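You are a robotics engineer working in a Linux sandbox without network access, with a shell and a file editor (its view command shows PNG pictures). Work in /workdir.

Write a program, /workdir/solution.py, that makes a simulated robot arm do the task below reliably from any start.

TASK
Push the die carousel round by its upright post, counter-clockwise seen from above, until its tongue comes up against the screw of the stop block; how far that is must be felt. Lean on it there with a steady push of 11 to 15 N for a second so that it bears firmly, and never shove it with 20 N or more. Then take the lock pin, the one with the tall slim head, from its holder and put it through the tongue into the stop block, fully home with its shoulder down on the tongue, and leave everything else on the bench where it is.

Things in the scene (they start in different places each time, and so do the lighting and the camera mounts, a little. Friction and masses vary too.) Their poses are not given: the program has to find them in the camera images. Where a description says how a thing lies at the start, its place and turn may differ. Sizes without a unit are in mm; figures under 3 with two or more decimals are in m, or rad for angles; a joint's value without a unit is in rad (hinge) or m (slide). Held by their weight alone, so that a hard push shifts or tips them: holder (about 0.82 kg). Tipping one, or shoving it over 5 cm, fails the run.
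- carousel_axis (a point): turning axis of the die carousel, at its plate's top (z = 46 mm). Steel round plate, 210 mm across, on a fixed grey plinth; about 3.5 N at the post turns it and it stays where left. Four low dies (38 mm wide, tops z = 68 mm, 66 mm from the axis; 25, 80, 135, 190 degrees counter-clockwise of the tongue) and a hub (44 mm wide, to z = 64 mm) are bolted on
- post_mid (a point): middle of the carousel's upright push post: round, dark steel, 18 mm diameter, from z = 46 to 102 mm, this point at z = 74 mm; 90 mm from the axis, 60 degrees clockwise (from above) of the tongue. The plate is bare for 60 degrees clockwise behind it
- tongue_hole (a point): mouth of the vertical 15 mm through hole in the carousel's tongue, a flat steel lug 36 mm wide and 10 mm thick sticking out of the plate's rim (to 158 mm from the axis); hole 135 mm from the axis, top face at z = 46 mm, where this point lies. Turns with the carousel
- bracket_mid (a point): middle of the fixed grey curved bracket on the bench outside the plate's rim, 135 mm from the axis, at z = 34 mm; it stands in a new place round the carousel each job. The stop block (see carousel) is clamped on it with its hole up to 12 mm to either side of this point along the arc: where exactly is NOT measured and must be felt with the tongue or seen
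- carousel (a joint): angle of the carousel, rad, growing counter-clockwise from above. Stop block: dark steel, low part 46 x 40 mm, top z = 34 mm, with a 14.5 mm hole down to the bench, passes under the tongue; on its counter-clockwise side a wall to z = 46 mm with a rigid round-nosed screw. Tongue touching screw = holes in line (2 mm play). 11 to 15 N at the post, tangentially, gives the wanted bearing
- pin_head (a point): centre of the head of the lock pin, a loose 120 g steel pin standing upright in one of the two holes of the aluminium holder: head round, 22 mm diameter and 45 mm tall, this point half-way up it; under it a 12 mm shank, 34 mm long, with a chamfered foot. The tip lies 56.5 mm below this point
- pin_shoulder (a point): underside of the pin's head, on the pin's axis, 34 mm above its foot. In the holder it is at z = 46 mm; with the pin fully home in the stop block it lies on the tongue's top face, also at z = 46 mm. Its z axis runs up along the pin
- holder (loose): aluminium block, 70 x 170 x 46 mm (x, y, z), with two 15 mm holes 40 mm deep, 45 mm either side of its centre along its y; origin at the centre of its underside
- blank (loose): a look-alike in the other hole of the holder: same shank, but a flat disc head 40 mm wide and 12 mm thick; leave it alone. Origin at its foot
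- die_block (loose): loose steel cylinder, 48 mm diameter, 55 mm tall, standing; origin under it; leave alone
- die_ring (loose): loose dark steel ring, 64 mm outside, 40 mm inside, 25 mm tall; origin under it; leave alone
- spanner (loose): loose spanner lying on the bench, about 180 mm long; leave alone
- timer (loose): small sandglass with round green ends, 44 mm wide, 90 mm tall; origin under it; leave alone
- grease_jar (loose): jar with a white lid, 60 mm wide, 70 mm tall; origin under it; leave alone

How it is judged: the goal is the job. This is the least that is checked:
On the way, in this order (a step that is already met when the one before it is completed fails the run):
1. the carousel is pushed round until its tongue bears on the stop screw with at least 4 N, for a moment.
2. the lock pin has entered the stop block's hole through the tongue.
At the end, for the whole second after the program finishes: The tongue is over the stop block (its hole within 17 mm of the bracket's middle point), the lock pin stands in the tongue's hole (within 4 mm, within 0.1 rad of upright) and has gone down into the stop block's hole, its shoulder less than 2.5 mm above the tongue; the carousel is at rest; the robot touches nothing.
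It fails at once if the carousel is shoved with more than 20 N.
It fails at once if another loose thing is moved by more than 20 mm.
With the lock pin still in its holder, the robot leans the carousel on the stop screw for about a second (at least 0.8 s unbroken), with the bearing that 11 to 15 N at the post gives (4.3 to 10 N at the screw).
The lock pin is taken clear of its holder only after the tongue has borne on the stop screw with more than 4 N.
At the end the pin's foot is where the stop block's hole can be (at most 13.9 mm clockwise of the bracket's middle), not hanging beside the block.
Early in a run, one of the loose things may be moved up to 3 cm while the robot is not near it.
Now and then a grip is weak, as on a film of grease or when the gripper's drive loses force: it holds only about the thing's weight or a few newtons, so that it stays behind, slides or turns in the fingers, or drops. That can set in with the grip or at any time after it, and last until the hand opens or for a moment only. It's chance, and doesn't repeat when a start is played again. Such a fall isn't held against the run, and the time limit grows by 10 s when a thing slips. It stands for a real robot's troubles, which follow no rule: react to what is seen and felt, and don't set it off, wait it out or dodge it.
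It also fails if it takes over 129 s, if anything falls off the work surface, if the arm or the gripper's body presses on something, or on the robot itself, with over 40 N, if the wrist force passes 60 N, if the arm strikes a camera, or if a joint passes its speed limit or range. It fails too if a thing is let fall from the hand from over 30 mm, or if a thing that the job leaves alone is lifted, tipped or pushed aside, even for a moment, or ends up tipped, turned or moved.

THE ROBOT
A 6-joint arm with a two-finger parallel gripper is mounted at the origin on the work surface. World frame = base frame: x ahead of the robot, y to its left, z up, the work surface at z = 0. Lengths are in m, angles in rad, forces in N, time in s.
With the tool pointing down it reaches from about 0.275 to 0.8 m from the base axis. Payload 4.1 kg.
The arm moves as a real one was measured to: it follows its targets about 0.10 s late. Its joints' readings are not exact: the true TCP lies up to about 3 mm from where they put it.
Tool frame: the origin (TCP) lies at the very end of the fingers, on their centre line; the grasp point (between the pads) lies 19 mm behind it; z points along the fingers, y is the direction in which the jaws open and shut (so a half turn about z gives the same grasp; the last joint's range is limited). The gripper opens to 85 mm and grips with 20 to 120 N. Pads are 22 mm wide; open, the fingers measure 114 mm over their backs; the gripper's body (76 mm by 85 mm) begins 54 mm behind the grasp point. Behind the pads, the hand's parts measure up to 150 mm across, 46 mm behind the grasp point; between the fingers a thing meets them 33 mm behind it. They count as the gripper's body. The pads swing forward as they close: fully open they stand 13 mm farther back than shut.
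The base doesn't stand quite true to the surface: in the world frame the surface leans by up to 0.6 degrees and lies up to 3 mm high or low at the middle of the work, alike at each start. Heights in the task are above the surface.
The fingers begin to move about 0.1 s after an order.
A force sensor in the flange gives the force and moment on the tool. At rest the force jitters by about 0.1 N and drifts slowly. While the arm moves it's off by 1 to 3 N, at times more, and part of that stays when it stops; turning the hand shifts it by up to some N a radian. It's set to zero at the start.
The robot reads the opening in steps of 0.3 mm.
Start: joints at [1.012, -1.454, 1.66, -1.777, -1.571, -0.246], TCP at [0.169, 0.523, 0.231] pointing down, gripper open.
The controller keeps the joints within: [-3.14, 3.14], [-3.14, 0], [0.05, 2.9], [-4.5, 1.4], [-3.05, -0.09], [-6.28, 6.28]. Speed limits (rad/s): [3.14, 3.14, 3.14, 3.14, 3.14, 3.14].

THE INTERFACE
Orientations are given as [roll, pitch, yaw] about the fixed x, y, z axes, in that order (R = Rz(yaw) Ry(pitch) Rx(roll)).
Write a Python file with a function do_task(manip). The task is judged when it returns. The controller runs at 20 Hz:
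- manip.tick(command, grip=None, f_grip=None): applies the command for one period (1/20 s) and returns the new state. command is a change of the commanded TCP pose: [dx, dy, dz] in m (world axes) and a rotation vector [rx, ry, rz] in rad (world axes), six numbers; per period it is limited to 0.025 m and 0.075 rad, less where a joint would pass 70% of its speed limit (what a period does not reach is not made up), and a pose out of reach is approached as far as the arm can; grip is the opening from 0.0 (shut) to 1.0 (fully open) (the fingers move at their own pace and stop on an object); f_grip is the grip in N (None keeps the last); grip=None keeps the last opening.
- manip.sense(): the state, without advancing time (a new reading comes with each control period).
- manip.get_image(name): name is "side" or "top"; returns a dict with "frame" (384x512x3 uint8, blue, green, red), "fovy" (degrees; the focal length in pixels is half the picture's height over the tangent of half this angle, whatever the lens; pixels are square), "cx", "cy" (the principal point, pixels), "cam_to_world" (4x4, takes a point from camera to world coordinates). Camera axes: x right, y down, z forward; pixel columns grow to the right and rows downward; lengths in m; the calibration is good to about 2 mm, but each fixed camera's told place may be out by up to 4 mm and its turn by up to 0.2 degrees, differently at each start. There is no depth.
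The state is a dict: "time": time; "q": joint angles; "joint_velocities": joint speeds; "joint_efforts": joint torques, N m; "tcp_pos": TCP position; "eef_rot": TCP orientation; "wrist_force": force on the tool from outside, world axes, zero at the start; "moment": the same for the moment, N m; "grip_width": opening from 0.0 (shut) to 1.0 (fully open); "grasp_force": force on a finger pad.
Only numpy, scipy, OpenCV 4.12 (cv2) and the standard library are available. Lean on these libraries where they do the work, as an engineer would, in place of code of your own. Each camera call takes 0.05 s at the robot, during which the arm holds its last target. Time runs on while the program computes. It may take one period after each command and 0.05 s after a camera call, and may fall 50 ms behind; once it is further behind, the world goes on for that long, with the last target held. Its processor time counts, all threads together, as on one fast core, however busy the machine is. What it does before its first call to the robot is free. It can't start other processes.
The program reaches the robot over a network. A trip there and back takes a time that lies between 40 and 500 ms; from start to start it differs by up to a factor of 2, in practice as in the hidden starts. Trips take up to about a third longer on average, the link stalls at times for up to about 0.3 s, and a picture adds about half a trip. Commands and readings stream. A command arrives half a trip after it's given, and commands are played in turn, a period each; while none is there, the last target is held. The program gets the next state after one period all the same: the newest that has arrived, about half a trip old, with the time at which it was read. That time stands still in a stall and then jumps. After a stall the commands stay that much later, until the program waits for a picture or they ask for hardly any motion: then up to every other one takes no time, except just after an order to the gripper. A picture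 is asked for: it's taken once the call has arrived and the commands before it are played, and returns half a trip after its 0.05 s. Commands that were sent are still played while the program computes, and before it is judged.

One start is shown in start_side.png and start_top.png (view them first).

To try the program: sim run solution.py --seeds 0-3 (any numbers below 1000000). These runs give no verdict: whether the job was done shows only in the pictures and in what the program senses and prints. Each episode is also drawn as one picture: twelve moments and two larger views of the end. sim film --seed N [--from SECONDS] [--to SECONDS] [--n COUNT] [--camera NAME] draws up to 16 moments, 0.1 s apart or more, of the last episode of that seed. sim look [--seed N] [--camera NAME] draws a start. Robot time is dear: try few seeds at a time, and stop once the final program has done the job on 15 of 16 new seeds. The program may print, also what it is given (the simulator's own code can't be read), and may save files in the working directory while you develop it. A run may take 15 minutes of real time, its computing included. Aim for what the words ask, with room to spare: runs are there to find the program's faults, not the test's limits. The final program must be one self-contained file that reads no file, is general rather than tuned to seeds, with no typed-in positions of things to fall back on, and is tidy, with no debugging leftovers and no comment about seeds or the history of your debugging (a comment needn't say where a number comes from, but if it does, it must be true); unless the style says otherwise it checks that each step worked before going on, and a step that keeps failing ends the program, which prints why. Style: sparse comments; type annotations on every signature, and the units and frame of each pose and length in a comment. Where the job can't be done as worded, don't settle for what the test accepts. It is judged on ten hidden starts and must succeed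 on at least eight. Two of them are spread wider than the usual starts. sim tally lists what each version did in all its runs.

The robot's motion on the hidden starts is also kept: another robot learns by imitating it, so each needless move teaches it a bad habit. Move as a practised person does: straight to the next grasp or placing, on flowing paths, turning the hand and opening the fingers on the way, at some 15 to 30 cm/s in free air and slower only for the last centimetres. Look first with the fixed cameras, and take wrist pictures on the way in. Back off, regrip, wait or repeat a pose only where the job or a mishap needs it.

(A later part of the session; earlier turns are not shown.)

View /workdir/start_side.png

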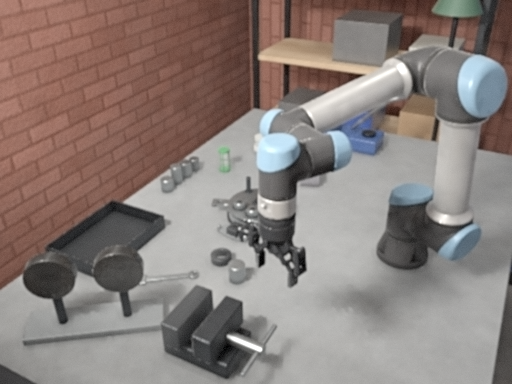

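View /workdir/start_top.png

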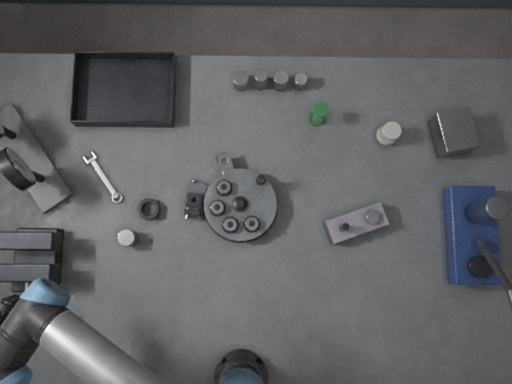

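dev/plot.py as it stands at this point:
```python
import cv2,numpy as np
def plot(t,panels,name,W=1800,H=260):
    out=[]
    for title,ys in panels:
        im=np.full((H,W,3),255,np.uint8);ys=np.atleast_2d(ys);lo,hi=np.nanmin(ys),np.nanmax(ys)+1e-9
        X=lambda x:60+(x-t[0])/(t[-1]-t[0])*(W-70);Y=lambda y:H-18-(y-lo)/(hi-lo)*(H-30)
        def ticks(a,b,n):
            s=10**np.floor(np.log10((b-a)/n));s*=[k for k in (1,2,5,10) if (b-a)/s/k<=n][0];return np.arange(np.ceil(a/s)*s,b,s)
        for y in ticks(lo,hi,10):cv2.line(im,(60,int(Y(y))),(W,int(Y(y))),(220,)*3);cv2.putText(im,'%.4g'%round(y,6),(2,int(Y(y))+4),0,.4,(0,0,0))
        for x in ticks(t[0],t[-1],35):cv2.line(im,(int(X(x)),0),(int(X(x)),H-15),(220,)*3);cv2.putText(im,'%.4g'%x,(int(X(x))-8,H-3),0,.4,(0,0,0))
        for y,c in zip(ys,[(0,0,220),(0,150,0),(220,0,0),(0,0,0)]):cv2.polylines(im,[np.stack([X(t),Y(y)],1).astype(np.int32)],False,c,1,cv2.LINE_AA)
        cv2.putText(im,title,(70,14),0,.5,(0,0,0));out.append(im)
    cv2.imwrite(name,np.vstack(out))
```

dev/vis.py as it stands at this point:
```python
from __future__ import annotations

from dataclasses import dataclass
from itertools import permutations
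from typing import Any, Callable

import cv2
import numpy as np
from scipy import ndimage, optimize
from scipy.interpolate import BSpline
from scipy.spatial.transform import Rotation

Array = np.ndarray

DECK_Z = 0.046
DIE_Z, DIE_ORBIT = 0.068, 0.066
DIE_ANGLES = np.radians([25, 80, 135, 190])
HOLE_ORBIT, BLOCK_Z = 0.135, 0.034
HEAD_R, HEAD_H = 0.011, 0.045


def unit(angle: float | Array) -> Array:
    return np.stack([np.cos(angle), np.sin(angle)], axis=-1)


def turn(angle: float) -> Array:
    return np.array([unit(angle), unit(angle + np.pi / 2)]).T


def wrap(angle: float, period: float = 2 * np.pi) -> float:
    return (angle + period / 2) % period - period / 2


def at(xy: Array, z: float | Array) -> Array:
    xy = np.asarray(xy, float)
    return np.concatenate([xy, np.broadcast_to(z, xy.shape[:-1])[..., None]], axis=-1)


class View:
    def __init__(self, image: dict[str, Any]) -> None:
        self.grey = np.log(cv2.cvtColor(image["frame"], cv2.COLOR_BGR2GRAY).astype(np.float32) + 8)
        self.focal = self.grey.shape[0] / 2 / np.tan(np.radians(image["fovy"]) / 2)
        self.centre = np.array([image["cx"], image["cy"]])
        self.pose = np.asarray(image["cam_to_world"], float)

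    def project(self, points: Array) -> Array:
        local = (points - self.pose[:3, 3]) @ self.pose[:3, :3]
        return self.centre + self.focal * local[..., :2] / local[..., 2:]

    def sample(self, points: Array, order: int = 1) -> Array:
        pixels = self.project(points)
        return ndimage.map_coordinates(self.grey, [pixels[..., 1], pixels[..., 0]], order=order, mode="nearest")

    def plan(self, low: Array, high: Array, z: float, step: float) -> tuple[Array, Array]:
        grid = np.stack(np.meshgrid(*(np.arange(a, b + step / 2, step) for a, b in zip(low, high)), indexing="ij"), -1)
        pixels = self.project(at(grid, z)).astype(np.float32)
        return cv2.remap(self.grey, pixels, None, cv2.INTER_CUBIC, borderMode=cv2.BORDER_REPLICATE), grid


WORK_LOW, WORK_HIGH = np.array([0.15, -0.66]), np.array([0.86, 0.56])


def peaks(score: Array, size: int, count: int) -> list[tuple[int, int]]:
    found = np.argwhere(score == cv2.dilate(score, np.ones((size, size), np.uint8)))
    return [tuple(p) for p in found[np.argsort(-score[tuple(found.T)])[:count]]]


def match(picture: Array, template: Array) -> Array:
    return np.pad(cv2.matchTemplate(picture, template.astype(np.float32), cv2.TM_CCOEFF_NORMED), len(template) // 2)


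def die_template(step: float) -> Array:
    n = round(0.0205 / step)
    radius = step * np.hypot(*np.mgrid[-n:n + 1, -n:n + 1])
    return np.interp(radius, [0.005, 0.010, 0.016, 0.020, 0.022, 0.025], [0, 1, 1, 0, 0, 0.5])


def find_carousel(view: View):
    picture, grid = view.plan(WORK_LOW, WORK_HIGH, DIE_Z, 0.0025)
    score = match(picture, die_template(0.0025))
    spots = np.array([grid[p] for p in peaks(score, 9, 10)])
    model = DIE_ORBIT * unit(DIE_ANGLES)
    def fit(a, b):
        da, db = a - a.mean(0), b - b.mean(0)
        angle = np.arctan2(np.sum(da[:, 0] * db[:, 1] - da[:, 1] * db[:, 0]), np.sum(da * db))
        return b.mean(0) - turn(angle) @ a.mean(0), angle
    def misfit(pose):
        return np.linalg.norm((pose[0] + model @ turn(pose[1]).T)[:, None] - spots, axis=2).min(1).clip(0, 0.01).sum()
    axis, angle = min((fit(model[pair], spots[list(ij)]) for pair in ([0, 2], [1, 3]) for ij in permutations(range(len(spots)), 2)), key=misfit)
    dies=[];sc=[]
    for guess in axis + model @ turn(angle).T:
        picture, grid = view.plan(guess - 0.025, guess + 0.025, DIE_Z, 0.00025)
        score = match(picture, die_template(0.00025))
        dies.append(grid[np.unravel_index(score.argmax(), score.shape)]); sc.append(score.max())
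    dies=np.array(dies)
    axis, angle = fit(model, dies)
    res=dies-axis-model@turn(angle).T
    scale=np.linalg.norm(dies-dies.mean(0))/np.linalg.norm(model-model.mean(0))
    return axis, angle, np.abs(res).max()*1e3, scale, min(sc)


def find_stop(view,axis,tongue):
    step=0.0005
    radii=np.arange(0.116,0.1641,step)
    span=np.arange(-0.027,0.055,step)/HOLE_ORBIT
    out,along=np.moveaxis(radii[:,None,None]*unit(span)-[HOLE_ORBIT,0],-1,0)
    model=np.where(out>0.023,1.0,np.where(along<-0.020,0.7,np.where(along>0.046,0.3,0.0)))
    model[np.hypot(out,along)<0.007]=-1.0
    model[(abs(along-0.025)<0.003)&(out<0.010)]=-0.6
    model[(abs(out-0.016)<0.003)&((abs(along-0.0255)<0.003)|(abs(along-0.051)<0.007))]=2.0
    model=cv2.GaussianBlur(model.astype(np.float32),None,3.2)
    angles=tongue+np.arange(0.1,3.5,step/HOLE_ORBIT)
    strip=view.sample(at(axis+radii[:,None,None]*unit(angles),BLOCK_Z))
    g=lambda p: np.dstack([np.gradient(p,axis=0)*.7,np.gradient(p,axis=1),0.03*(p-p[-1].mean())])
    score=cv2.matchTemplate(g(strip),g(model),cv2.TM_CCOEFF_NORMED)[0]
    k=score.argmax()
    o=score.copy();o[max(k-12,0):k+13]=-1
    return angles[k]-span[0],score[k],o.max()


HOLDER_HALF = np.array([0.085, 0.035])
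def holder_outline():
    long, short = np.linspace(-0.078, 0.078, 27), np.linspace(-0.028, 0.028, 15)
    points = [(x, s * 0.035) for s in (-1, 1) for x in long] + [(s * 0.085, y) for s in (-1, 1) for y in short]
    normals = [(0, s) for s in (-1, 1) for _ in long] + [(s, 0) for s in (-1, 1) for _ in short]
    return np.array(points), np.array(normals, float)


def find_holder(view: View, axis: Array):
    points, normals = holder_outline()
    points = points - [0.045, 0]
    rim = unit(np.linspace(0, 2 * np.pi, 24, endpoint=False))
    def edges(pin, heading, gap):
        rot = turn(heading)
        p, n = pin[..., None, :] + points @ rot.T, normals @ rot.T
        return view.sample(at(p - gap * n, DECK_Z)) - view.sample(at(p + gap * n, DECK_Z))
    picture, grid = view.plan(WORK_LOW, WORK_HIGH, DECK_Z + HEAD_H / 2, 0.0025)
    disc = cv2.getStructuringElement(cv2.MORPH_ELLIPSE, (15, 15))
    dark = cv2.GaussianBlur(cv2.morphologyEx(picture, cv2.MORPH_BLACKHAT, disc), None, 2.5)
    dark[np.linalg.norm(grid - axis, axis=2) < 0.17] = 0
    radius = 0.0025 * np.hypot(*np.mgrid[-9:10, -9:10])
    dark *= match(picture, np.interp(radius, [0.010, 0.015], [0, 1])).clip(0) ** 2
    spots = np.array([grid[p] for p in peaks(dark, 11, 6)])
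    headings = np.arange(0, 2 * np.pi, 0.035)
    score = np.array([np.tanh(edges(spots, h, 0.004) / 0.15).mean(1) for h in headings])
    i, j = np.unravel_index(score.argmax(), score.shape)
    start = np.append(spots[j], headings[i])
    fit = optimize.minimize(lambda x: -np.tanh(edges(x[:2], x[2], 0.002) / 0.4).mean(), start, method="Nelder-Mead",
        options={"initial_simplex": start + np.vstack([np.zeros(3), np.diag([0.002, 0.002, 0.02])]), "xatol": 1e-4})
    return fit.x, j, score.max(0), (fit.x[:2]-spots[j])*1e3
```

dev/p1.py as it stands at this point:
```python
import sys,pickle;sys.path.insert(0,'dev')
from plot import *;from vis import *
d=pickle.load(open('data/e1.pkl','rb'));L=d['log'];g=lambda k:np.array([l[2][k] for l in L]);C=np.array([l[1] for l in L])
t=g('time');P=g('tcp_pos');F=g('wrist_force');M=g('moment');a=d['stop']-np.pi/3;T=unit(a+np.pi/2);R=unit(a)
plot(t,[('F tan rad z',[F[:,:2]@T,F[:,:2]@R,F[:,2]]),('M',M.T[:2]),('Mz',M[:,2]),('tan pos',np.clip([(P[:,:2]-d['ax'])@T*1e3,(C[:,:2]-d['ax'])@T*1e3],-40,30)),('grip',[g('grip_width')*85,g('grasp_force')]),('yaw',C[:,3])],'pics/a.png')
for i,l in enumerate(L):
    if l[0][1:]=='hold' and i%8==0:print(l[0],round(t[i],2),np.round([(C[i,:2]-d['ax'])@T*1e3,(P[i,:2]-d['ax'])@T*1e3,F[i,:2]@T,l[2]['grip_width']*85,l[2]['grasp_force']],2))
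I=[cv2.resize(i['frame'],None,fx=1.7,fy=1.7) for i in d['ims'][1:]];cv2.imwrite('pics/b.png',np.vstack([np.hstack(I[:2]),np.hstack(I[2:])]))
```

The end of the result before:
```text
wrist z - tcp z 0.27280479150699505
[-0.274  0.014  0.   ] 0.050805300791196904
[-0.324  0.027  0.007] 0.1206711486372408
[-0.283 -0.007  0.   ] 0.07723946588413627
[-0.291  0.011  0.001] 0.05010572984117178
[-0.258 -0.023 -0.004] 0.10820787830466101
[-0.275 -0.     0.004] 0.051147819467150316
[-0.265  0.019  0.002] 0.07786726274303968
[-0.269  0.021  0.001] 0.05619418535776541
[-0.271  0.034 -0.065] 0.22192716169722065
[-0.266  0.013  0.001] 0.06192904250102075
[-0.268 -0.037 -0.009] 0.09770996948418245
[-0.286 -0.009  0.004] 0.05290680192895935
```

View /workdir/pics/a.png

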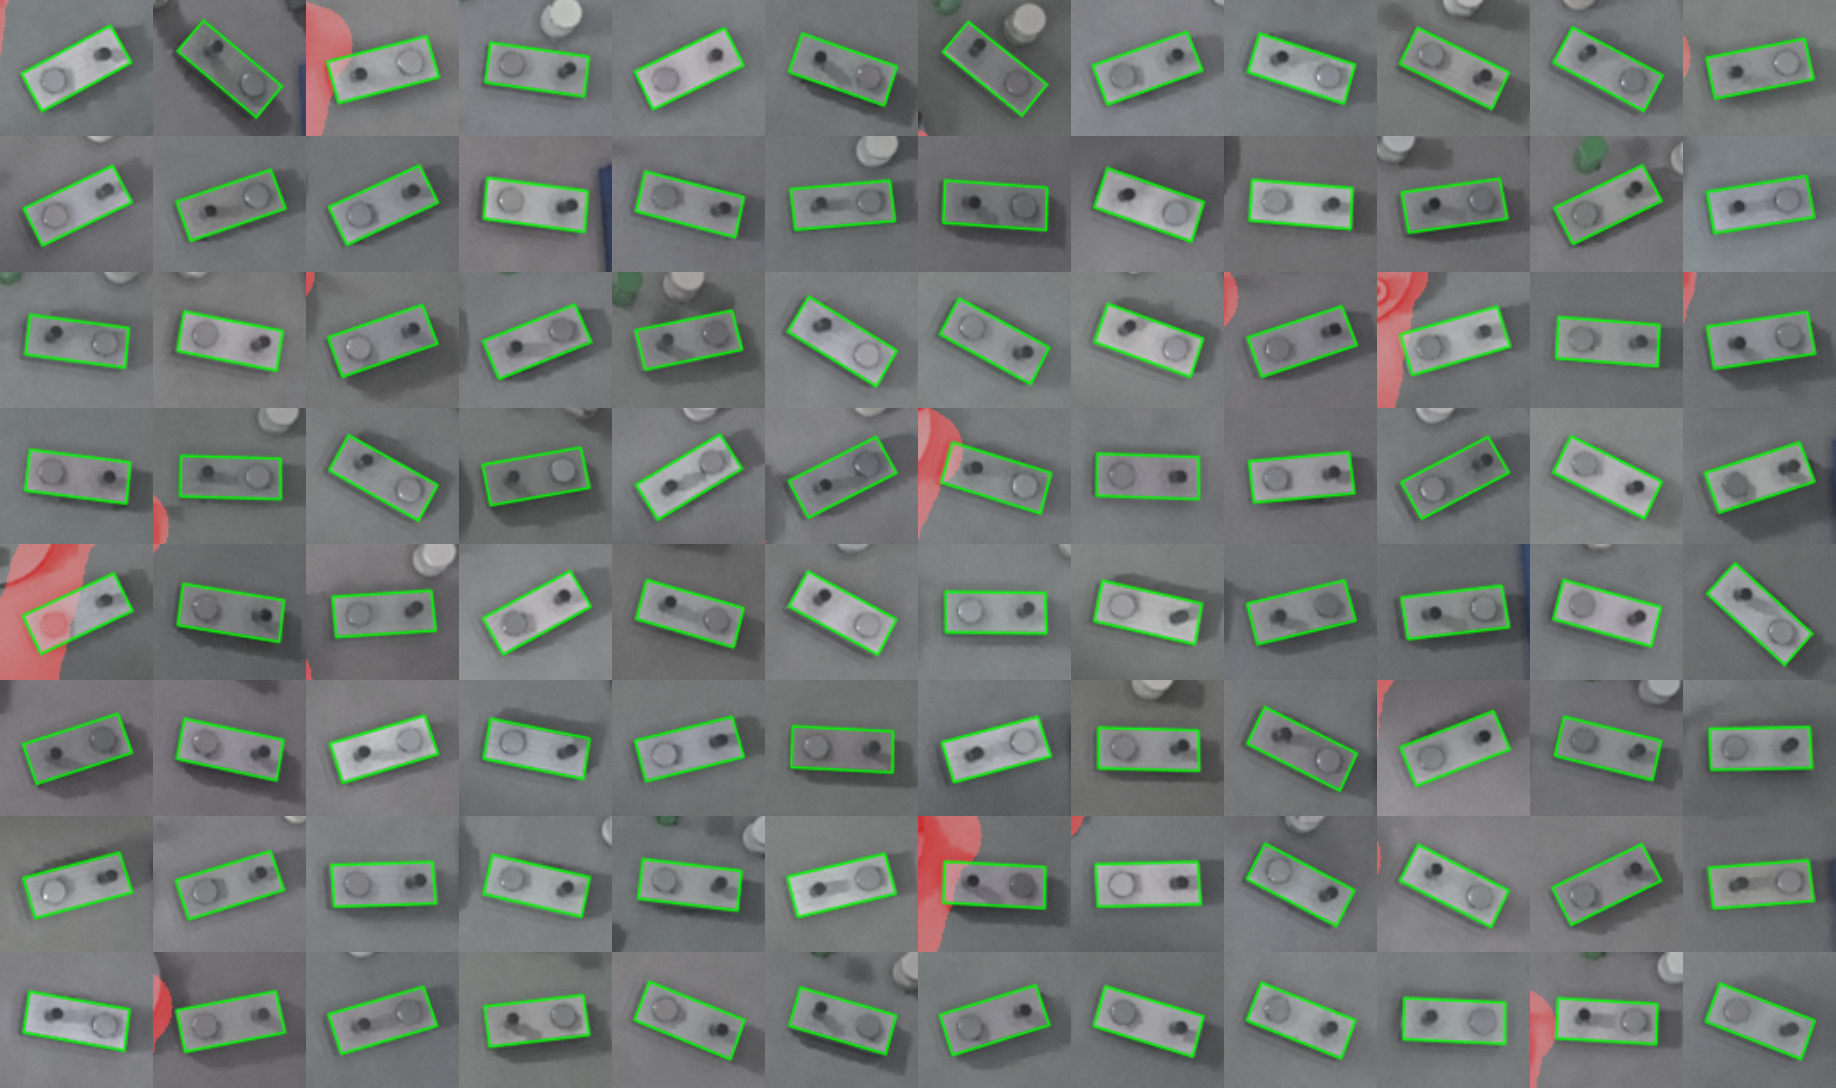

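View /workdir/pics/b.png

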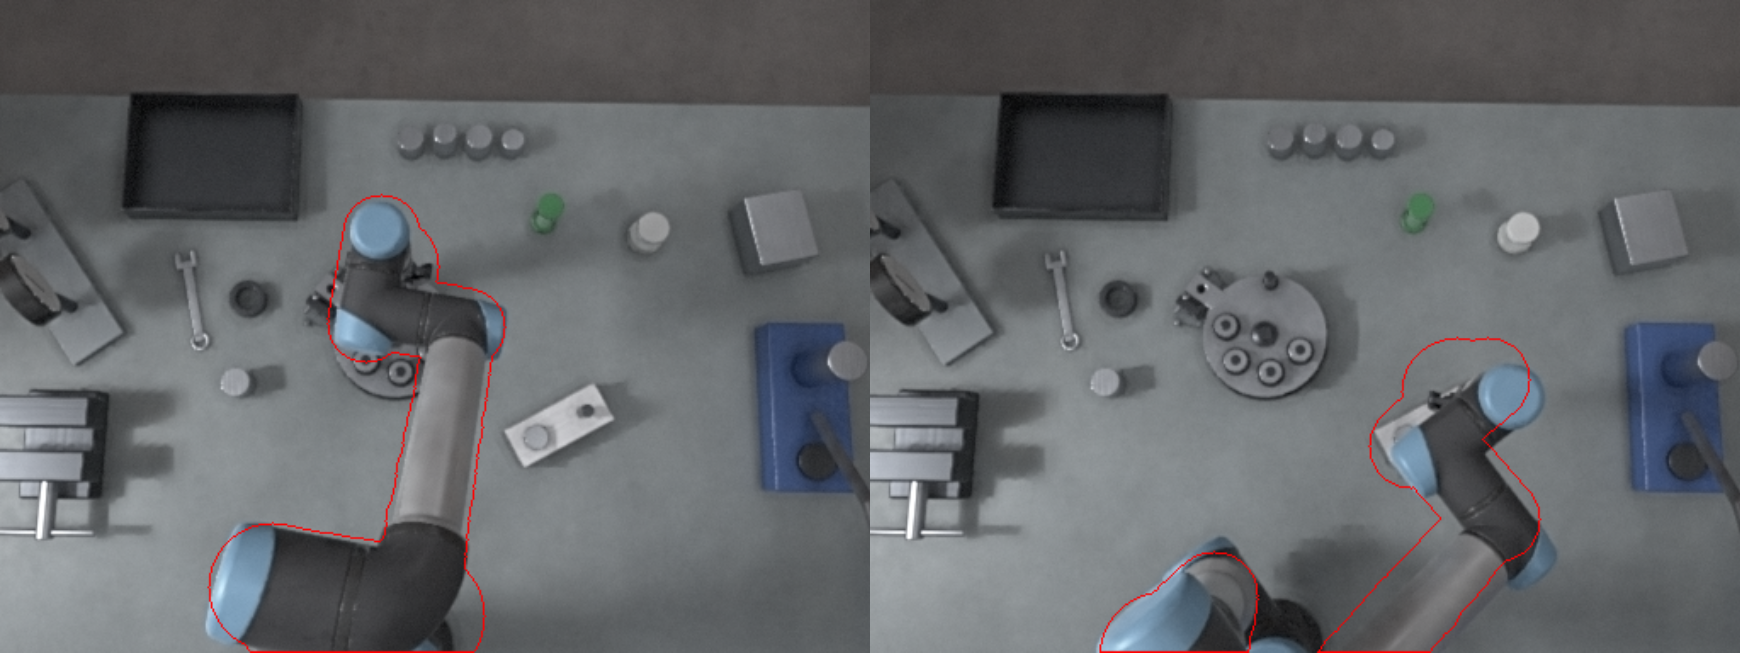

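```bash
cd /workdir; cat > solution.py <<'E'
"""Push the die carousel against its stop, lean on it, and lock it with the pin.

Units are m, rad, s and N. Positions, directions and rotations are in the world (base) frame
unless a comment names another frame; angles count counter-clockwise from +x, seen from above.
"""
from itertools import permutations
from typing import Any, Callable, NamedTuple

import cv2
import numpy as np
from scipy import ndimage, optimize
from scipy.spatial.transform import Rotation

Array = np.ndarray
Guard = Callable[[], bool]

PERIOD = 0.05  # s
UP = np.array([0.0, 0.0, 1.0])  # world
WORK_AREA = np.array([[0.15, -0.66], [0.86, 0.56]])  # m, world xy: corners of the searched region

# Heights above the bench, m.
DECK_Z = 0.046  # plate, tongue and holder tops
DIE_Z = 0.068
BLOCK_Z = 0.034

# Carousel frame (origin on the axis, x along the tongue): m, rad.
DIE_ORBIT, DIE_ANGLES = 0.066, np.radians([25, 80, 135, 190])
POST_ORBIT, POST_ANGLE, POST_RADIUS = 0.090, np.radians(-60), 0.009
HOLE_ORBIT = 0.135

# Pin frame (origin at the shoulder, z up the head), m.
HEAD_RADIUS, HEAD_LENGTH, SHANK_LENGTH = 0.011, 0.045, 0.034
GRIP_HEIGHT = 0.010  # TCP above the shoulder

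# Tool frame: jaw openings, m.
FULL_OPENING, OPENING = 0.085, 0.050

# TCP heights, m, world.
PUSH_Z, TRAVEL_Z, CARRY_Z = 0.075, 0.150, 0.180

LEAN_FORCE, GRIP_FORCE = 13.2, 25.0  # N
STIFFNESS = 7500.0  # N/m, of the hand against a sideways load
FREE_SPEED, TURN_SPEED, ACCELERATION = 0.28, 1.2, 0.7  # m/s, rad/s, m/s^2


class Failure(Exception):
    """A step that could not be made to work."""


class Pose(NamedTuple):
    xy: Array  # m, world
    angle: float  # rad, world


def unit(angle: float | Array) -> Array:
    return np.stack([np.cos(angle), np.sin(angle)], axis=-1)


def tangent(angle: float | Array) -> Array:
    return unit(angle + np.pi / 2)


def place(local: Array, pose: Pose) -> Array:
    """World xy (m) of points given in the frame of `pose` (m)."""
    return pose.xy + local @ np.array([unit(pose.angle), tangent(pose.angle)])


def wrap(angle: float, period: float = 2 * np.pi) -> float:
    return (angle + period / 2) % period - period / 2


def at(xy: Array, z: float | Array) -> Array:
    """Points from their xy and height (m, world)."""
    return np.concatenate([xy, np.broadcast_to(z, xy.shape[:-1])[..., None]], axis=-1)


def pointing_down(yaw: float | Array) -> Rotation:
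    """Tool orientation with its x axis at `yaw` (rad, world)."""
    return Rotation.from_rotvec(np.multiply.outer(yaw, UP)) * Rotation.from_rotvec([np.pi, 0, 0])


# ---------------------------------------------------------------- seeing

class View:
    """A calibrated picture in log brightness, addressed by world points (m)."""

    def __init__(self, image: dict[str, Any]) -> None:
        self.grey = np.log(cv2.cvtColor(image["frame"], cv2.COLOR_BGR2GRAY).astype(np.float32) + 8)
        self.focal = len(self.grey) / 2 / np.tan(np.radians(image["fovy"]) / 2)  # pixels
        self.centre = np.array([image["cx"], image["cy"]])  # pixels
        self.to_world = np.asarray(image["cam_to_world"], float)  # m

    def project(self, points: Array) -> Array:
        local = (points - self.to_world[:3, 3]) @ self.to_world[:3, :3]  # m, camera frame
        return self.centre + self.focal * local[..., :2] / local[..., 2:]

    def sample(self, points: Array) -> Array:
        pixels = self.project(points)
        return ndimage.map_coordinates(self.grey, [pixels[..., 1], pixels[..., 0]], order=1, mode="nearest")

    def plan(self, low: Array, high: Array, z: float, step: float) -> tuple[Array, Array]:
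        """The level plane at `z` between two corners, and each cell's xy (all m, world)."""
        axes = [np.arange(a, b + step / 2, step) for a, b in zip(low, high)]
        grid = np.stack(np.meshgrid(*axes, indexing="ij"), axis=-1)
        pixels = self.project(at(grid, z)).astype(np.float32)
        return cv2.remap(self.grey, pixels, None, cv2.INTER_CUBIC, borderMode=cv2.BORDER_REPLICATE), grid


def match_round(picture: Array, step: float, radii: list[float], shades: list[float]) -> Array:
    """Correlation with a round pattern that has `shades` at `radii` (m); cells are `step` (m) wide."""
    half = round(radii[-1] / step)
    pattern = np.interp(step * np.hypot(*np.mgrid[-half:half + 1, -half:half + 1]), radii, shades)
    return np.pad(cv2.matchTemplate(picture, pattern.astype(np.float32), cv2.TM_CCOEFF_NORMED), half)


def peaks(score: Array, grid: Array, count: int) -> Array:
    """The xy (m, world) of the highest local maxima."""
    top = (score == cv2.dilate(score, np.ones((9, 9), np.uint8))) & (score > 0)
    return grid[top][np.argsort(-score[top])[:count]]


def fit_pose(local: Array, seen: Array) -> Pose:
    """The pose that best takes points of its own frame (m) to `seen` (m, world)."""
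    a, b = local @ [1, 1j], seen @ [1, 1j]
    angle = np.angle(np.vdot(a - a.mean(), b - b.mean()))
    origin = b.mean() - a.mean() * np.exp(1j * angle)
    return Pose(np.array([origin.real, origin.imag]), angle)


def refine(score: Callable[[Array], float], start: Array, steps: list[float]) -> tuple[Array, float]:
    simplex = start + np.vstack([np.zeros(len(steps)), np.diag(steps)])
    best = optimize.minimize(lambda x: -score(x), start, method="Nelder-Mead",
                             options={"initial_simplex": simplex, "xatol": 1e-4, "maxfev": 150})
    return best.x, -best.fun


def find_carousel(view: View) -> Pose | None:
    """The axis and the tongue's direction, from the four dies."""
    pattern = [0.005, 0.010, 0.016, 0.020], [0, 1, 1, 0]  # m from a die's middle; shade
    dies = DIE_ORBIT * unit(DIE_ANGLES)  # m, carousel frame
    picture, grid = view.plan(*WORK_AREA, DIE_Z, 0.0025)
    spots = peaks(match_round(picture, 0.0025, *pattern), grid, 10)

    def misfit(pose: Pose) -> float:
        return np.linalg.norm(place(dies, pose)[:, None] - spots, axis=2).min(axis=1).clip(0, 0.01).sum()

    rough = min((fit_pose(dies[[0, 3]], np.array(pair)) for pair in permutations(spots, 2)), key=misfit)
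    if misfit(rough) > 0.014:
        return None
    seen = []
    for guess in place(dies, rough):
        picture, grid = view.plan(guess - 0.025, guess + 0.025, DIE_Z, 0.00025)
        seen.append(grid.reshape(-1, 2)[match_round(picture, 0.00025, *pattern).argmax()])
    pose = fit_pose(dies, np.array(seen))
    return pose if np.abs(place(dies, pose) - seen).max() < 0.002 else None


def find_stop(view: View, carousel: Pose) -> float | None:
    """Direction (rad, world) from the axis to the stop block's hole; in doubt, the nearest candidate."""
    step = 0.0005  # m
    radii = np.arange(0.116, 0.164, step)[:, None, None]  # m from the axis
    span = np.arange(-0.027, 0.055, step) / HOLE_ORBIT  # rad from the hole
    out, along = np.moveaxis(radii * unit(span) - [HOLE_ORBIT, 0], -1, 0)  # m, block frame at the hole
    screw_ends = (abs(out - 0.016) < 0.003) & ((abs(along - 0.0255) < 0.003) | (along > 0.044))
    wall_side = (abs(along - 0.025) < 0.003) & (out < 0.010)
    hole = np.hypot(out, along) < 0.007
    block = np.select([screw_ends, wall_side, hole, out > 0.023, along < -0.020, along > 0.046],
                      [2.0, -0.4, -1.0, 1.0, 0.8, 0.3])

    def features(picture: Array) -> Array:
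        outward, onward = np.gradient(picture)
        return np.dstack([0.6 * outward, onward, 0.03 * picture]).astype(np.float32)

    angles = carousel.angle + np.arange(0.1, 3.5, step / HOLE_ORBIT)
    ring = view.sample(at(carousel.xy + radii * unit(angles), BLOCK_Z))
    score = cv2.matchTemplate(features(ring), features(cv2.GaussianBlur(block, None, 3.2)), cv2.TM_CCOEFF_NORMED)[0]
    if score.max() < 0.2:
        return None
    likely = (score == ndimage.maximum_filter1d(score, 21)) & (score > 0.8 * score.max())
    return angles[likely.argmax()] - span[0]


def rim_contrast(view: View, xy: Array, z: float, radius: float) -> Array:
    """Brightness just outside less that just inside a level circle (m, world), round its rim."""
    rim = unit(np.linspace(0, 2 * np.pi, 32, endpoint=False))
    outer, inner = (view.sample(at(xy[..., None, :] + (radius + d) * rim, z)) for d in (0.002, -0.002))
    return outer - inner


def find_holder(view: View, axis: Array) -> Pose | None:
    """The holder's hole that has the pin in it, and the direction from the blank to it."""
    # Holder frame at that hole, m: points along the four top edges and their outward normals.
    run = np.linspace(-0.88, 0.88, 20)[:, None]
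    normals = np.array([[0, 1], [0, -1], [1, 0], [-1, 0]])[:, None]
    outline = (normals + run * normals[..., ::-1]) * [0.085, 0.035] - [0.045, 0]
    rim = unit(np.linspace(0, 2 * np.pi, 20, endpoint=False))

    def likeness(pose: Pose, gap: float, scale: float) -> Array:
        """Strength of the edges (read `gap` m to either side) and of the blank's dark rim."""
        local = np.concatenate([outline - gap * normals, outline + gap * normals,
                                [0.0150 * rim - [0.09, 0], 0.0205 * rim - [0.09, 0]]])
        heights = np.array([DECK_Z] * 8 + [DECK_Z + 0.008] * 2)[:, None]
        shade = view.sample(at(place(local, pose), heights))
        edges = np.tanh((shade[..., :4, :] - shade[..., 4:8, :]) / scale).mean(axis=-1)
        blank = np.tanh((shade[..., 8, :] - shade[..., 9, :]) / scale).mean(axis=-1)
        return np.maximum(edges, -0.6 * edges) @ [0.25, 0.25, 0.15, 0.15] + 0.2 * blank

    picture, grid = view.plan(*WORK_AREA, DECK_Z + 0.8 * HEAD_LENGTH, 0.0025)
    dark = cv2.GaussianBlur(cv2.morphologyEx(picture, cv2.MORPH_BLACKHAT, np.ones((15, 15), np.uint8)), None, 2.5)
    dark *= match_round(picture, 0.0025, [0.010, 0.015, 0.022], [0, 1, 1]).clip(0) ** 2
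    dark[np.linalg.norm(grid - axis, axis=2) < 0.17] = 0
    spots = peaks(dark, grid, 10)
    headings = np.arange(0, 2 * np.pi, 0.04)
    score = np.array([likeness(Pose(spots[:, None, None], heading), 0.004, 0.15) for heading in headings])
    i, j = np.unravel_index(score.argmax(), score.shape)
    best, _ = refine(lambda x: likeness(Pose(x[:2], x[2]), 0.002, 0.4), np.append(spots[j], headings[i]),
                     [0.002, 0.002, 0.02])
    pose = Pose(best[:2], best[2])
    return pose if likeness(pose, 0.003, 0.1) > 0.45 else None


def find_head(view: View, hole: Array) -> Array | None:
    """The xy of a pin that is fully home in the hole at `hole` (both m, world), from its dark top."""
    xy, contrast = refine(lambda x: np.tanh(rim_contrast(view, x, DECK_Z + HEAD_LENGTH, HEAD_RADIUS - 0.001) / 0.4).mean(),
                          hole, [0.001, 0.001])
    return xy if contrast > 0.25 and np.linalg.norm(xy - hole) < 0.003 else None


# ---------------------------------------------------------------- moving

def rounded(corners: list[Array], radius: float) -> Array:
    """A dense path (m, world) along `corners`, each cut from up to `radius` (m) before it."""
    u = np.linspace(0, 1, 30)[:, None]
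    pieces = [corners[0][None]]
    for i in range(1, len(corners) - 1):
        ends = []
        for j in (i - 1, i + 1):
            leg = corners[j] - corners[i]
            share = 0.95 if j in (0, len(corners) - 1) else 0.5
            ends.append(corners[i] + leg * min(share, radius / (np.linalg.norm(leg) + 1e-9)))
        pieces.append((1 - u) ** 2 * ends[0] + 2 * u * (1 - u) * corners[i] + u ** 2 * ends[1])
    path = np.vstack(pieces + [corners[-1][None]])
    run = np.append(0, np.cumsum(np.linalg.norm(np.diff(path, axis=0), axis=1)))
    even = np.linspace(0, run[-1], max(20, round(run[-1] / 0.002)))
    return np.column_stack([np.interp(even, run, column) for column in path.T])


class Arm:
    """Streams TCP targets and keeps the readings, which arrive some tenths of a second late."""

    def __init__(self, manip: Any) -> None:
        self.manip = manip
        self.readings = [manip.sense()]
        self.target = self.position  # m, world
        self.rotation = Rotation.from_euler("xyz", self.readings[-1]["eef_rot"])  # commanded, tool to world
        self.speed = 0.0  # m/s, commanded
        self.opening = FULL_OPENING  # m, commanded

    @property
    def time(self) -> float:
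        return self.readings[-1]["time"]

    @property
    def position(self) -> Array:
        return np.array(self.readings[-1]["tcp_pos"])  # m, world

    @property
    def width(self) -> float:
        return self.readings[-1]["grip_width"] * FULL_OPENING  # m

    @property
    def push(self) -> float:
        """Load (N) on the one pad in contact. Unlike the wrist force it doesn't drift as the hand turns."""
        return 2 * self.readings[-1]["grasp_force"]  # the reading is the mean of both pads

    def recent(self, key: str, count: int) -> Array:
        return np.median([reading[key] for reading in self.readings[-count:]], axis=0)

    def look(self, camera: str = "top") -> View:
        return View(self.manip.get_image(camera))

    def step(self, target: Array, rotation: Rotation | None = None) -> None:
        """One period towards a TCP pose (m, world)."""
        rotation = self.rotation if rotation is None else rotation
        command = np.append(target - self.target, (rotation * self.rotation.inv()).as_rotvec())
        self.target, self.rotation, self.speed = target, rotation, np.linalg.norm(command[:3]) / PERIOD
        self.readings.append(self.manip.tick(command, self.opening / FULL_OPENING, GRIP_FORCE))

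    def wait(self, done: Guard, limit: float = 2.0) -> bool:
        for _ in range(round(limit / PERIOD)):
            if done():
                return True
            self.step(self.target)
        return done()

    def follow(self, path: Array, turns: Array, limit: float | Array, end_speed: float = 0.0,
               guard: Guard | None = None, acceleration: float = ACCELERATION) -> bool:
        """Run along a dense path (m, world), turning by `turns` (rotation vectors, rad, world) from the
        present orientation, at up to `limit` (m/s). False if the guard cut it short."""
        legs = np.diff(path, axis=0)
        lengths = np.maximum(np.linalg.norm(legs, axis=1),
                             np.linalg.norm(np.diff(turns, axis=0), axis=1) * np.max(limit) / TURN_SPEED) + 1e-9
        bend = np.linalg.norm(np.diff(legs / lengths[:, None], axis=0), axis=1) / lengths[1:]  # 1/m
        squared = np.minimum(np.square(limit), 2 * acceleration / (np.pad(bend, 1) + 1e-9))
        squared[[0, -1]] = self.speed ** 2, end_speed ** 2
        ramp = 2 * acceleration * np.append(0, np.cumsum(lengths))
        squared = np.minimum.accumulate(squared - ramp) + ramp
        speeds = np.sqrt((np.minimum.accumulate((squared + ramp)[::-1])[::-1] - ramp).clip(0))
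        times = np.append(0, np.cumsum(2 * lengths / (speeds[1:] + speeds[:-1])))
        for time in np.linspace(0, times[-1], int(times[-1] / PERIOD) + 2)[1:]:
            if time == 0:
                continue
            break
        start = self.rotation
        ticks = np.linspace(0, times[-1], int(times[-1] / PERIOD) + 2)[1:]
        for pose in np.column_stack([np.interp(ticks, times, column) for column in np.hstack([path, turns]).T]):
            self.step(pose[:3], Rotation.from_rotvec(pose[3:]) * start)
            if guard is not None and guard():
                return False
        return True

    def glide(self, corners: list[Array], rotation: Rotation | None = None, landing: float = FREE_SPEED,
              end_speed: float = 0.0, guard: Guard | None = None, radius: float = 0.05) -> bool:
        """One flowing move by way of `corners` (m, world), its last 25 mm at up to `landing` (m/s)."""
        path = rounded([self.target, *corners], radius)
        share = np.interp(np.linspace(0, 1, len(path)), [0, 0.8], [0, 1])
        turn = np.zeros(3) if rotation is None else (rotation * self.rotation.inv()).as_rotvec()
        limit = np.where(np.linalg.norm(path - path[-1], axis=1) < 0.025, landing, FREE_SPEED)
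        return self.follow(path, np.outer(np.sin(share * np.pi / 2), turn), limit, end_speed, guard)

    def creep(self, direction: Array, lead: float, speed: float) -> float:
        """The next advance (m) along a world direction that keeps the target within `lead` (m) of the
        last measured position, so that the contact force is bounded however late the readings are."""
        return float(np.clip(lead - (self.target - self.position) @ direction, 0, speed * PERIOD))


# ---------------------------------------------------------------- the job

class Job:
    def __init__(self, manip: Any) -> None:
        self.arm = Arm(manip)
        self.carousel, self.stop = self.survey()
        self.shift = np.zeros(2)  # m, world: where the arm feels things less where the camera sees them
        self.angle = self.carousel.angle + POST_ANGLE  # rad, world: where the pushing pad puts the post
        self.yaw = 0.0  # rad, world: the hand's yaw at the stop

    @property
    def hole(self) -> Array:
        return self.carousel.xy + HOLE_ORBIT * unit(self.stop)  # m, world, as seen

    def survey(self) -> tuple[Pose, float]:
        for _ in range(3):
            view = self.arm.look()
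            carousel = find_carousel(view)
            stop = None if carousel is None else find_stop(view, carousel)
            if stop is not None:
                return carousel, stop
        raise Failure("the carousel and its stop block can't be made out")

    def pushing_at(self, angle: float | Array) -> Array:
        """TCP position (m, world) at which the rear pad touches a post that stands at `angle` (rad)."""
        lead = OPENING / 2 - POST_RADIUS
        return at(self.carousel.xy + self.shift + POST_ORBIT * unit(angle) + lead * tangent(angle), PUSH_Z)

    def sweep(self, end: float, speed: float, end_speed: float, guard: Guard) -> bool:
        """Take the hand round the axis to `end` (rad, world), easing in any change of `shift`."""
        arm = self.arm
        angles = np.linspace(self.angle, end, 100)
        path = self.pushing_at(angles) + np.outer(np.linspace(1, 0, 100), arm.target - self.pushing_at(self.angle))
        start = arm.rotation
        finished = arm.follow(path, np.outer(angles - self.angle, UP), speed, end_speed, guard, acceleration=0.2)
        self.angle += (arm.rotation * start.inv()).as_rotvec()[2]
        return finished

    def nudge(self, distance: float) -> None:
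        """Advance by `distance` (m) along the post's orbit."""
        turn = distance / POST_ORBIT
        move = self.pushing_at(self.angle + turn) - self.pushing_at(self.angle)
        self.angle += turn
        self.arm.step(self.arm.target + move, Rotation.from_rotvec(turn * UP) * self.arm.rotation)

    def reach_post(self) -> None:
        arm, post = self.arm, self.angle
        self.angle -= 0.013 / POST_ORBIT
        start = self.pushing_at(self.angle)
        yaw = arm.rotation.as_euler("xyz")[2]
        arm.opening = OPENING
        if not arm.glide([at(start[:2], TRAVEL_Z), start], pointing_down(yaw + wrap(self.angle - yaw, np.pi)),
                         landing=0.12, end_speed=0.02, guard=lambda: arm.recent("wrist_force", 2)[2] > 15):
            arm.glide([at(arm.position[:2], TRAVEL_Z)])
            raise Failure("the fingers struck something on the way down to the post")
        if self.sweep(post + 0.025 / POST_ORBIT, 0.02, 0.0, lambda: arm.push > 1.0):
            raise Failure("the post wasn't felt where it was seen")
        touch = arm.recent("tcp_pos", 2) - self.pushing_at(post)
        self.shift = tangent(post) * (touch[:2] @ tangent(post))

    def push_to_stop(self) -> None:
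        arm, end = self.arm, self.stop + POST_ANGLE
        self.sweep(max(end - 0.011 / POST_ORBIT, self.angle + 0.01), 0.08, 0.005, lambda: arm.push > 16)
        for _ in range(round(25 / PERIOD)):
            if min(arm.push, 2 * arm.recent("grasp_force", 3)) > 8 and np.linalg.norm(arm.target - arm.position) < 0.003:
                return
            self.nudge(arm.creep(at(tangent(self.angle), 0.0), 0.0014, 0.005))
        raise Failure("the tongue never came up against the stop screw")

    def lean(self) -> tuple[Array, Pose | None]:
        """Bear on the stop. Returns the TCP position there (m, world) and the holder as seen meanwhile."""
        arm = self.arm
        for _ in range(8):
            last = arm.time
            if abs(arm.push - LEAN_FORCE) > 0.8:
                pass
            before = arm.push
            arm.wait(lambda: arm.time > last + 0.5)
            if abs(arm.push - LEAN_FORCE) > 1.0:
                distance = (LEAN_FORCE - arm.push) / STIFFNESS
                for _ in range(4):
                    self.nudge(np.clip(distance, -0.002, 0.0007) / 4)
                continue
            since, count = arm.time, len(arm.readings)
            holder = find_holder(arm.look(), self.carousel.xy)
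            arm.wait(lambda: arm.time > since + 1.0)
            if all(11.5 < 2 * reading["grasp_force"] < 14.7 for reading in arm.readings[count:]):
                return arm.recent("tcp_pos", 5), holder
        raise Failure("the push on the stop wouldn't settle between 11 and 15 N")

    def run(self) -> None:
        arm = self.arm
        self.reach_post()
        self.push_to_stop()
        bearing, holder = self.lean()
        end = self.stop + POST_ANGLE
        first = tangent(self.carousel.angle + POST_ANGLE)
        self.shift = np.linalg.solve([first, tangent(end)], [self.shift @ first, ((bearing - self.pushing_at(end))[:2] + self.shift) @ tangent(end) - 0.0004])
        pin = holder.xy + self.shift
        back = arm.target - at(0.008 * tangent(end), 0.0)
        arm.glide([back, at(back[:2], TRAVEL_Z), at(pin, TRAVEL_Z), at(pin, DECK_Z + GRIP_HEIGHT)], landing=0.08)
        arm.opening = 0.0
        arm.step(arm.target)
        seen = find_carousel(arm.look())
        print("shift", self.shift * 1e3, "stop err", (seen.angle - self.stop) * 135, "pin", pin)
        self.shift -= tangent(end) * POST_ORBIT * (seen.angle - self.stop)
        self.stop = seen.angle
        arm.wait(lambda: arm.push > GRIP_FORCE)
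        hole = self.hole + self.shift
        mouth = DECK_Z + SHANK_LENGTH + GRIP_HEIGHT
        arm.glide([at(pin, CARRY_Z), at(hole, CARRY_Z), at(hole, mouth + 0.007)], landing=0.06, end_speed=0.006)
        zero = arm.recent("wrist_force", 10)[2]
        for _ in range(400):
            if arm.recent("wrist_force", 3)[2] - zero > 6 or arm.target[2] < 0.05:
                break
            arm.step(arm.target - UP * arm.creep(-UP, 0.0015, 0.008))
        print("hole", hole, "depth", (mouth - arm.position[2]) * 1e3)
        arm.wait(lambda: False, 0.6)
        arm.opening = OPENING
        arm.wait(lambda: arm.width > 0.03)
        arm.glide([at(hole, TRAVEL_Z)])


def do_task(manip: Any) -> None:
    cv2.setNumThreads(1)
    try:
        Job(manip).run()
    except Failure as failure:
        print(f"Stopped: {failure}.")
E
cat > dev/wrap.py <<'E'


_do_task = do_task
def do_task(manip):
    import pickle, sys, traceback
    log, ims = [], []
    np.set_printoptions(precision=3, suppress=True)
    def who():
        f = sys._getframe(2); names = []; arm = None
        while f:
            s = f.f_locals.get('self')
            if isinstance(s, Job): names.append(f.f_code.co_name)
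            if isinstance(s, Arm): arm = s
            f = f.f_back
        return '/'.join(n for n in names[::-1] if n not in ('run', 'nudge')), arm
    class M:
        def sense(s): return manip.sense()
        def tick(s, c, g=None, f=None):
            n, arm = who()
            if 'FAULT' in globals(): c, g, f = FAULT(n, arm, c, g, f)
            st = manip.tick(c, g, f); log.append((n, arm.target.copy(), st, np.array(c), g)); return st
        def get_image(s, n):
            im = manip.get_image(n); ims.append((n, manip.sense()['time'], im)); return im
    try: _do_task(M())
    except Exception: traceback.print_exc(file=sys.stdout)
    finally: pickle.dump(dict(log=log, ims=ims), open('/workdir/data/last_%s.pkl' % TAG, 'wb'))
E
cat > dev/go.sh <<'E'
#!/bin/bash
# usage: [FAULT=file] go.sh seeds...
cd /workdir
for s in "$@"; do (cat solution.py; echo "TAG='$s'"; cat ${FAULT:-/dev/null} dev/wrap.py) > dev/logged.py; sim run dev/logged.py --seeds $s | grep -v '^1 run\|printed:' | sed 's/peaks.*limit)://'; done
E
chmod +x dev/go.sh
cat > dev/p2.py <<'E'
import sys,pickle;sys.path.insert(0,'dev')
from plot import *
d=pickle.load(open(f'data/last_{sys.argv[1]}.pkl','rb'));L=d['log']
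if len(sys.argv)>2:L=[l for l in L if float(sys.argv[2])<=l[2]['time']<=float(sys.argv[3])]
g=lambda k:np.array([l[2][k] for l in L]);C=np.array([l[1] for l in L])
t=g('time');P=g('tcp_pos')
plot(t,[('F',g('wrist_force').T),('M',g('moment').T),('2*pad',2*g('grasp_force')),('z',[P[:,2]*1e3,C[:,2]*1e3]),('width',g('grip_width')*85),('speed',[np.linalg.norm(l[3][:3])*20 for l in L])],'pics/a.png',H=230)
E
dev/go.sh 1 2 3; python3 dev/p2.py 1
```

View /workdir/pics/a.png

```text
seed 1: ran (36.58 s, 0.11 s of it while the program computed)
   {'wrist_N': 14.4, 'joint_speed': 0.33}
    shift [ 1.7  -5.17] stop err 1.3423953203337669 pin [ 0.551 -0.424]
    hole [ 0.62  -0.009] depth 33.44549447252311
seed 1 drawn, picture: /workdir/pics/film_14_1.png
seed 2: ran (31.09 s, 0.11 s of it while the program computed)
   {'wrist_N': 16.95, 'joint_speed': 0.27}
    shift [-0.756 -2.179] stop err 0.21119722336453817 pin [ 0.405 -0.255]
    hole [0.595 0.036] depth 34.108029892413626
seed 2 drawn, picture: /workdir/pics/film_15_2.png
seed 3: ran (32.12 s, 0.1 s of it while the program computed)
   {'wrist_N': 19.03, 'joint_speed': 0.36}
    shift [ 1.179 -0.206] stop err -0.8542500240198669 pin [ 0.597 -0.398]
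    hole [0.496 0.111] depth 32.762196941278404
seed 3 drawn, picture: /workdir/pics/film_16_3.png
```

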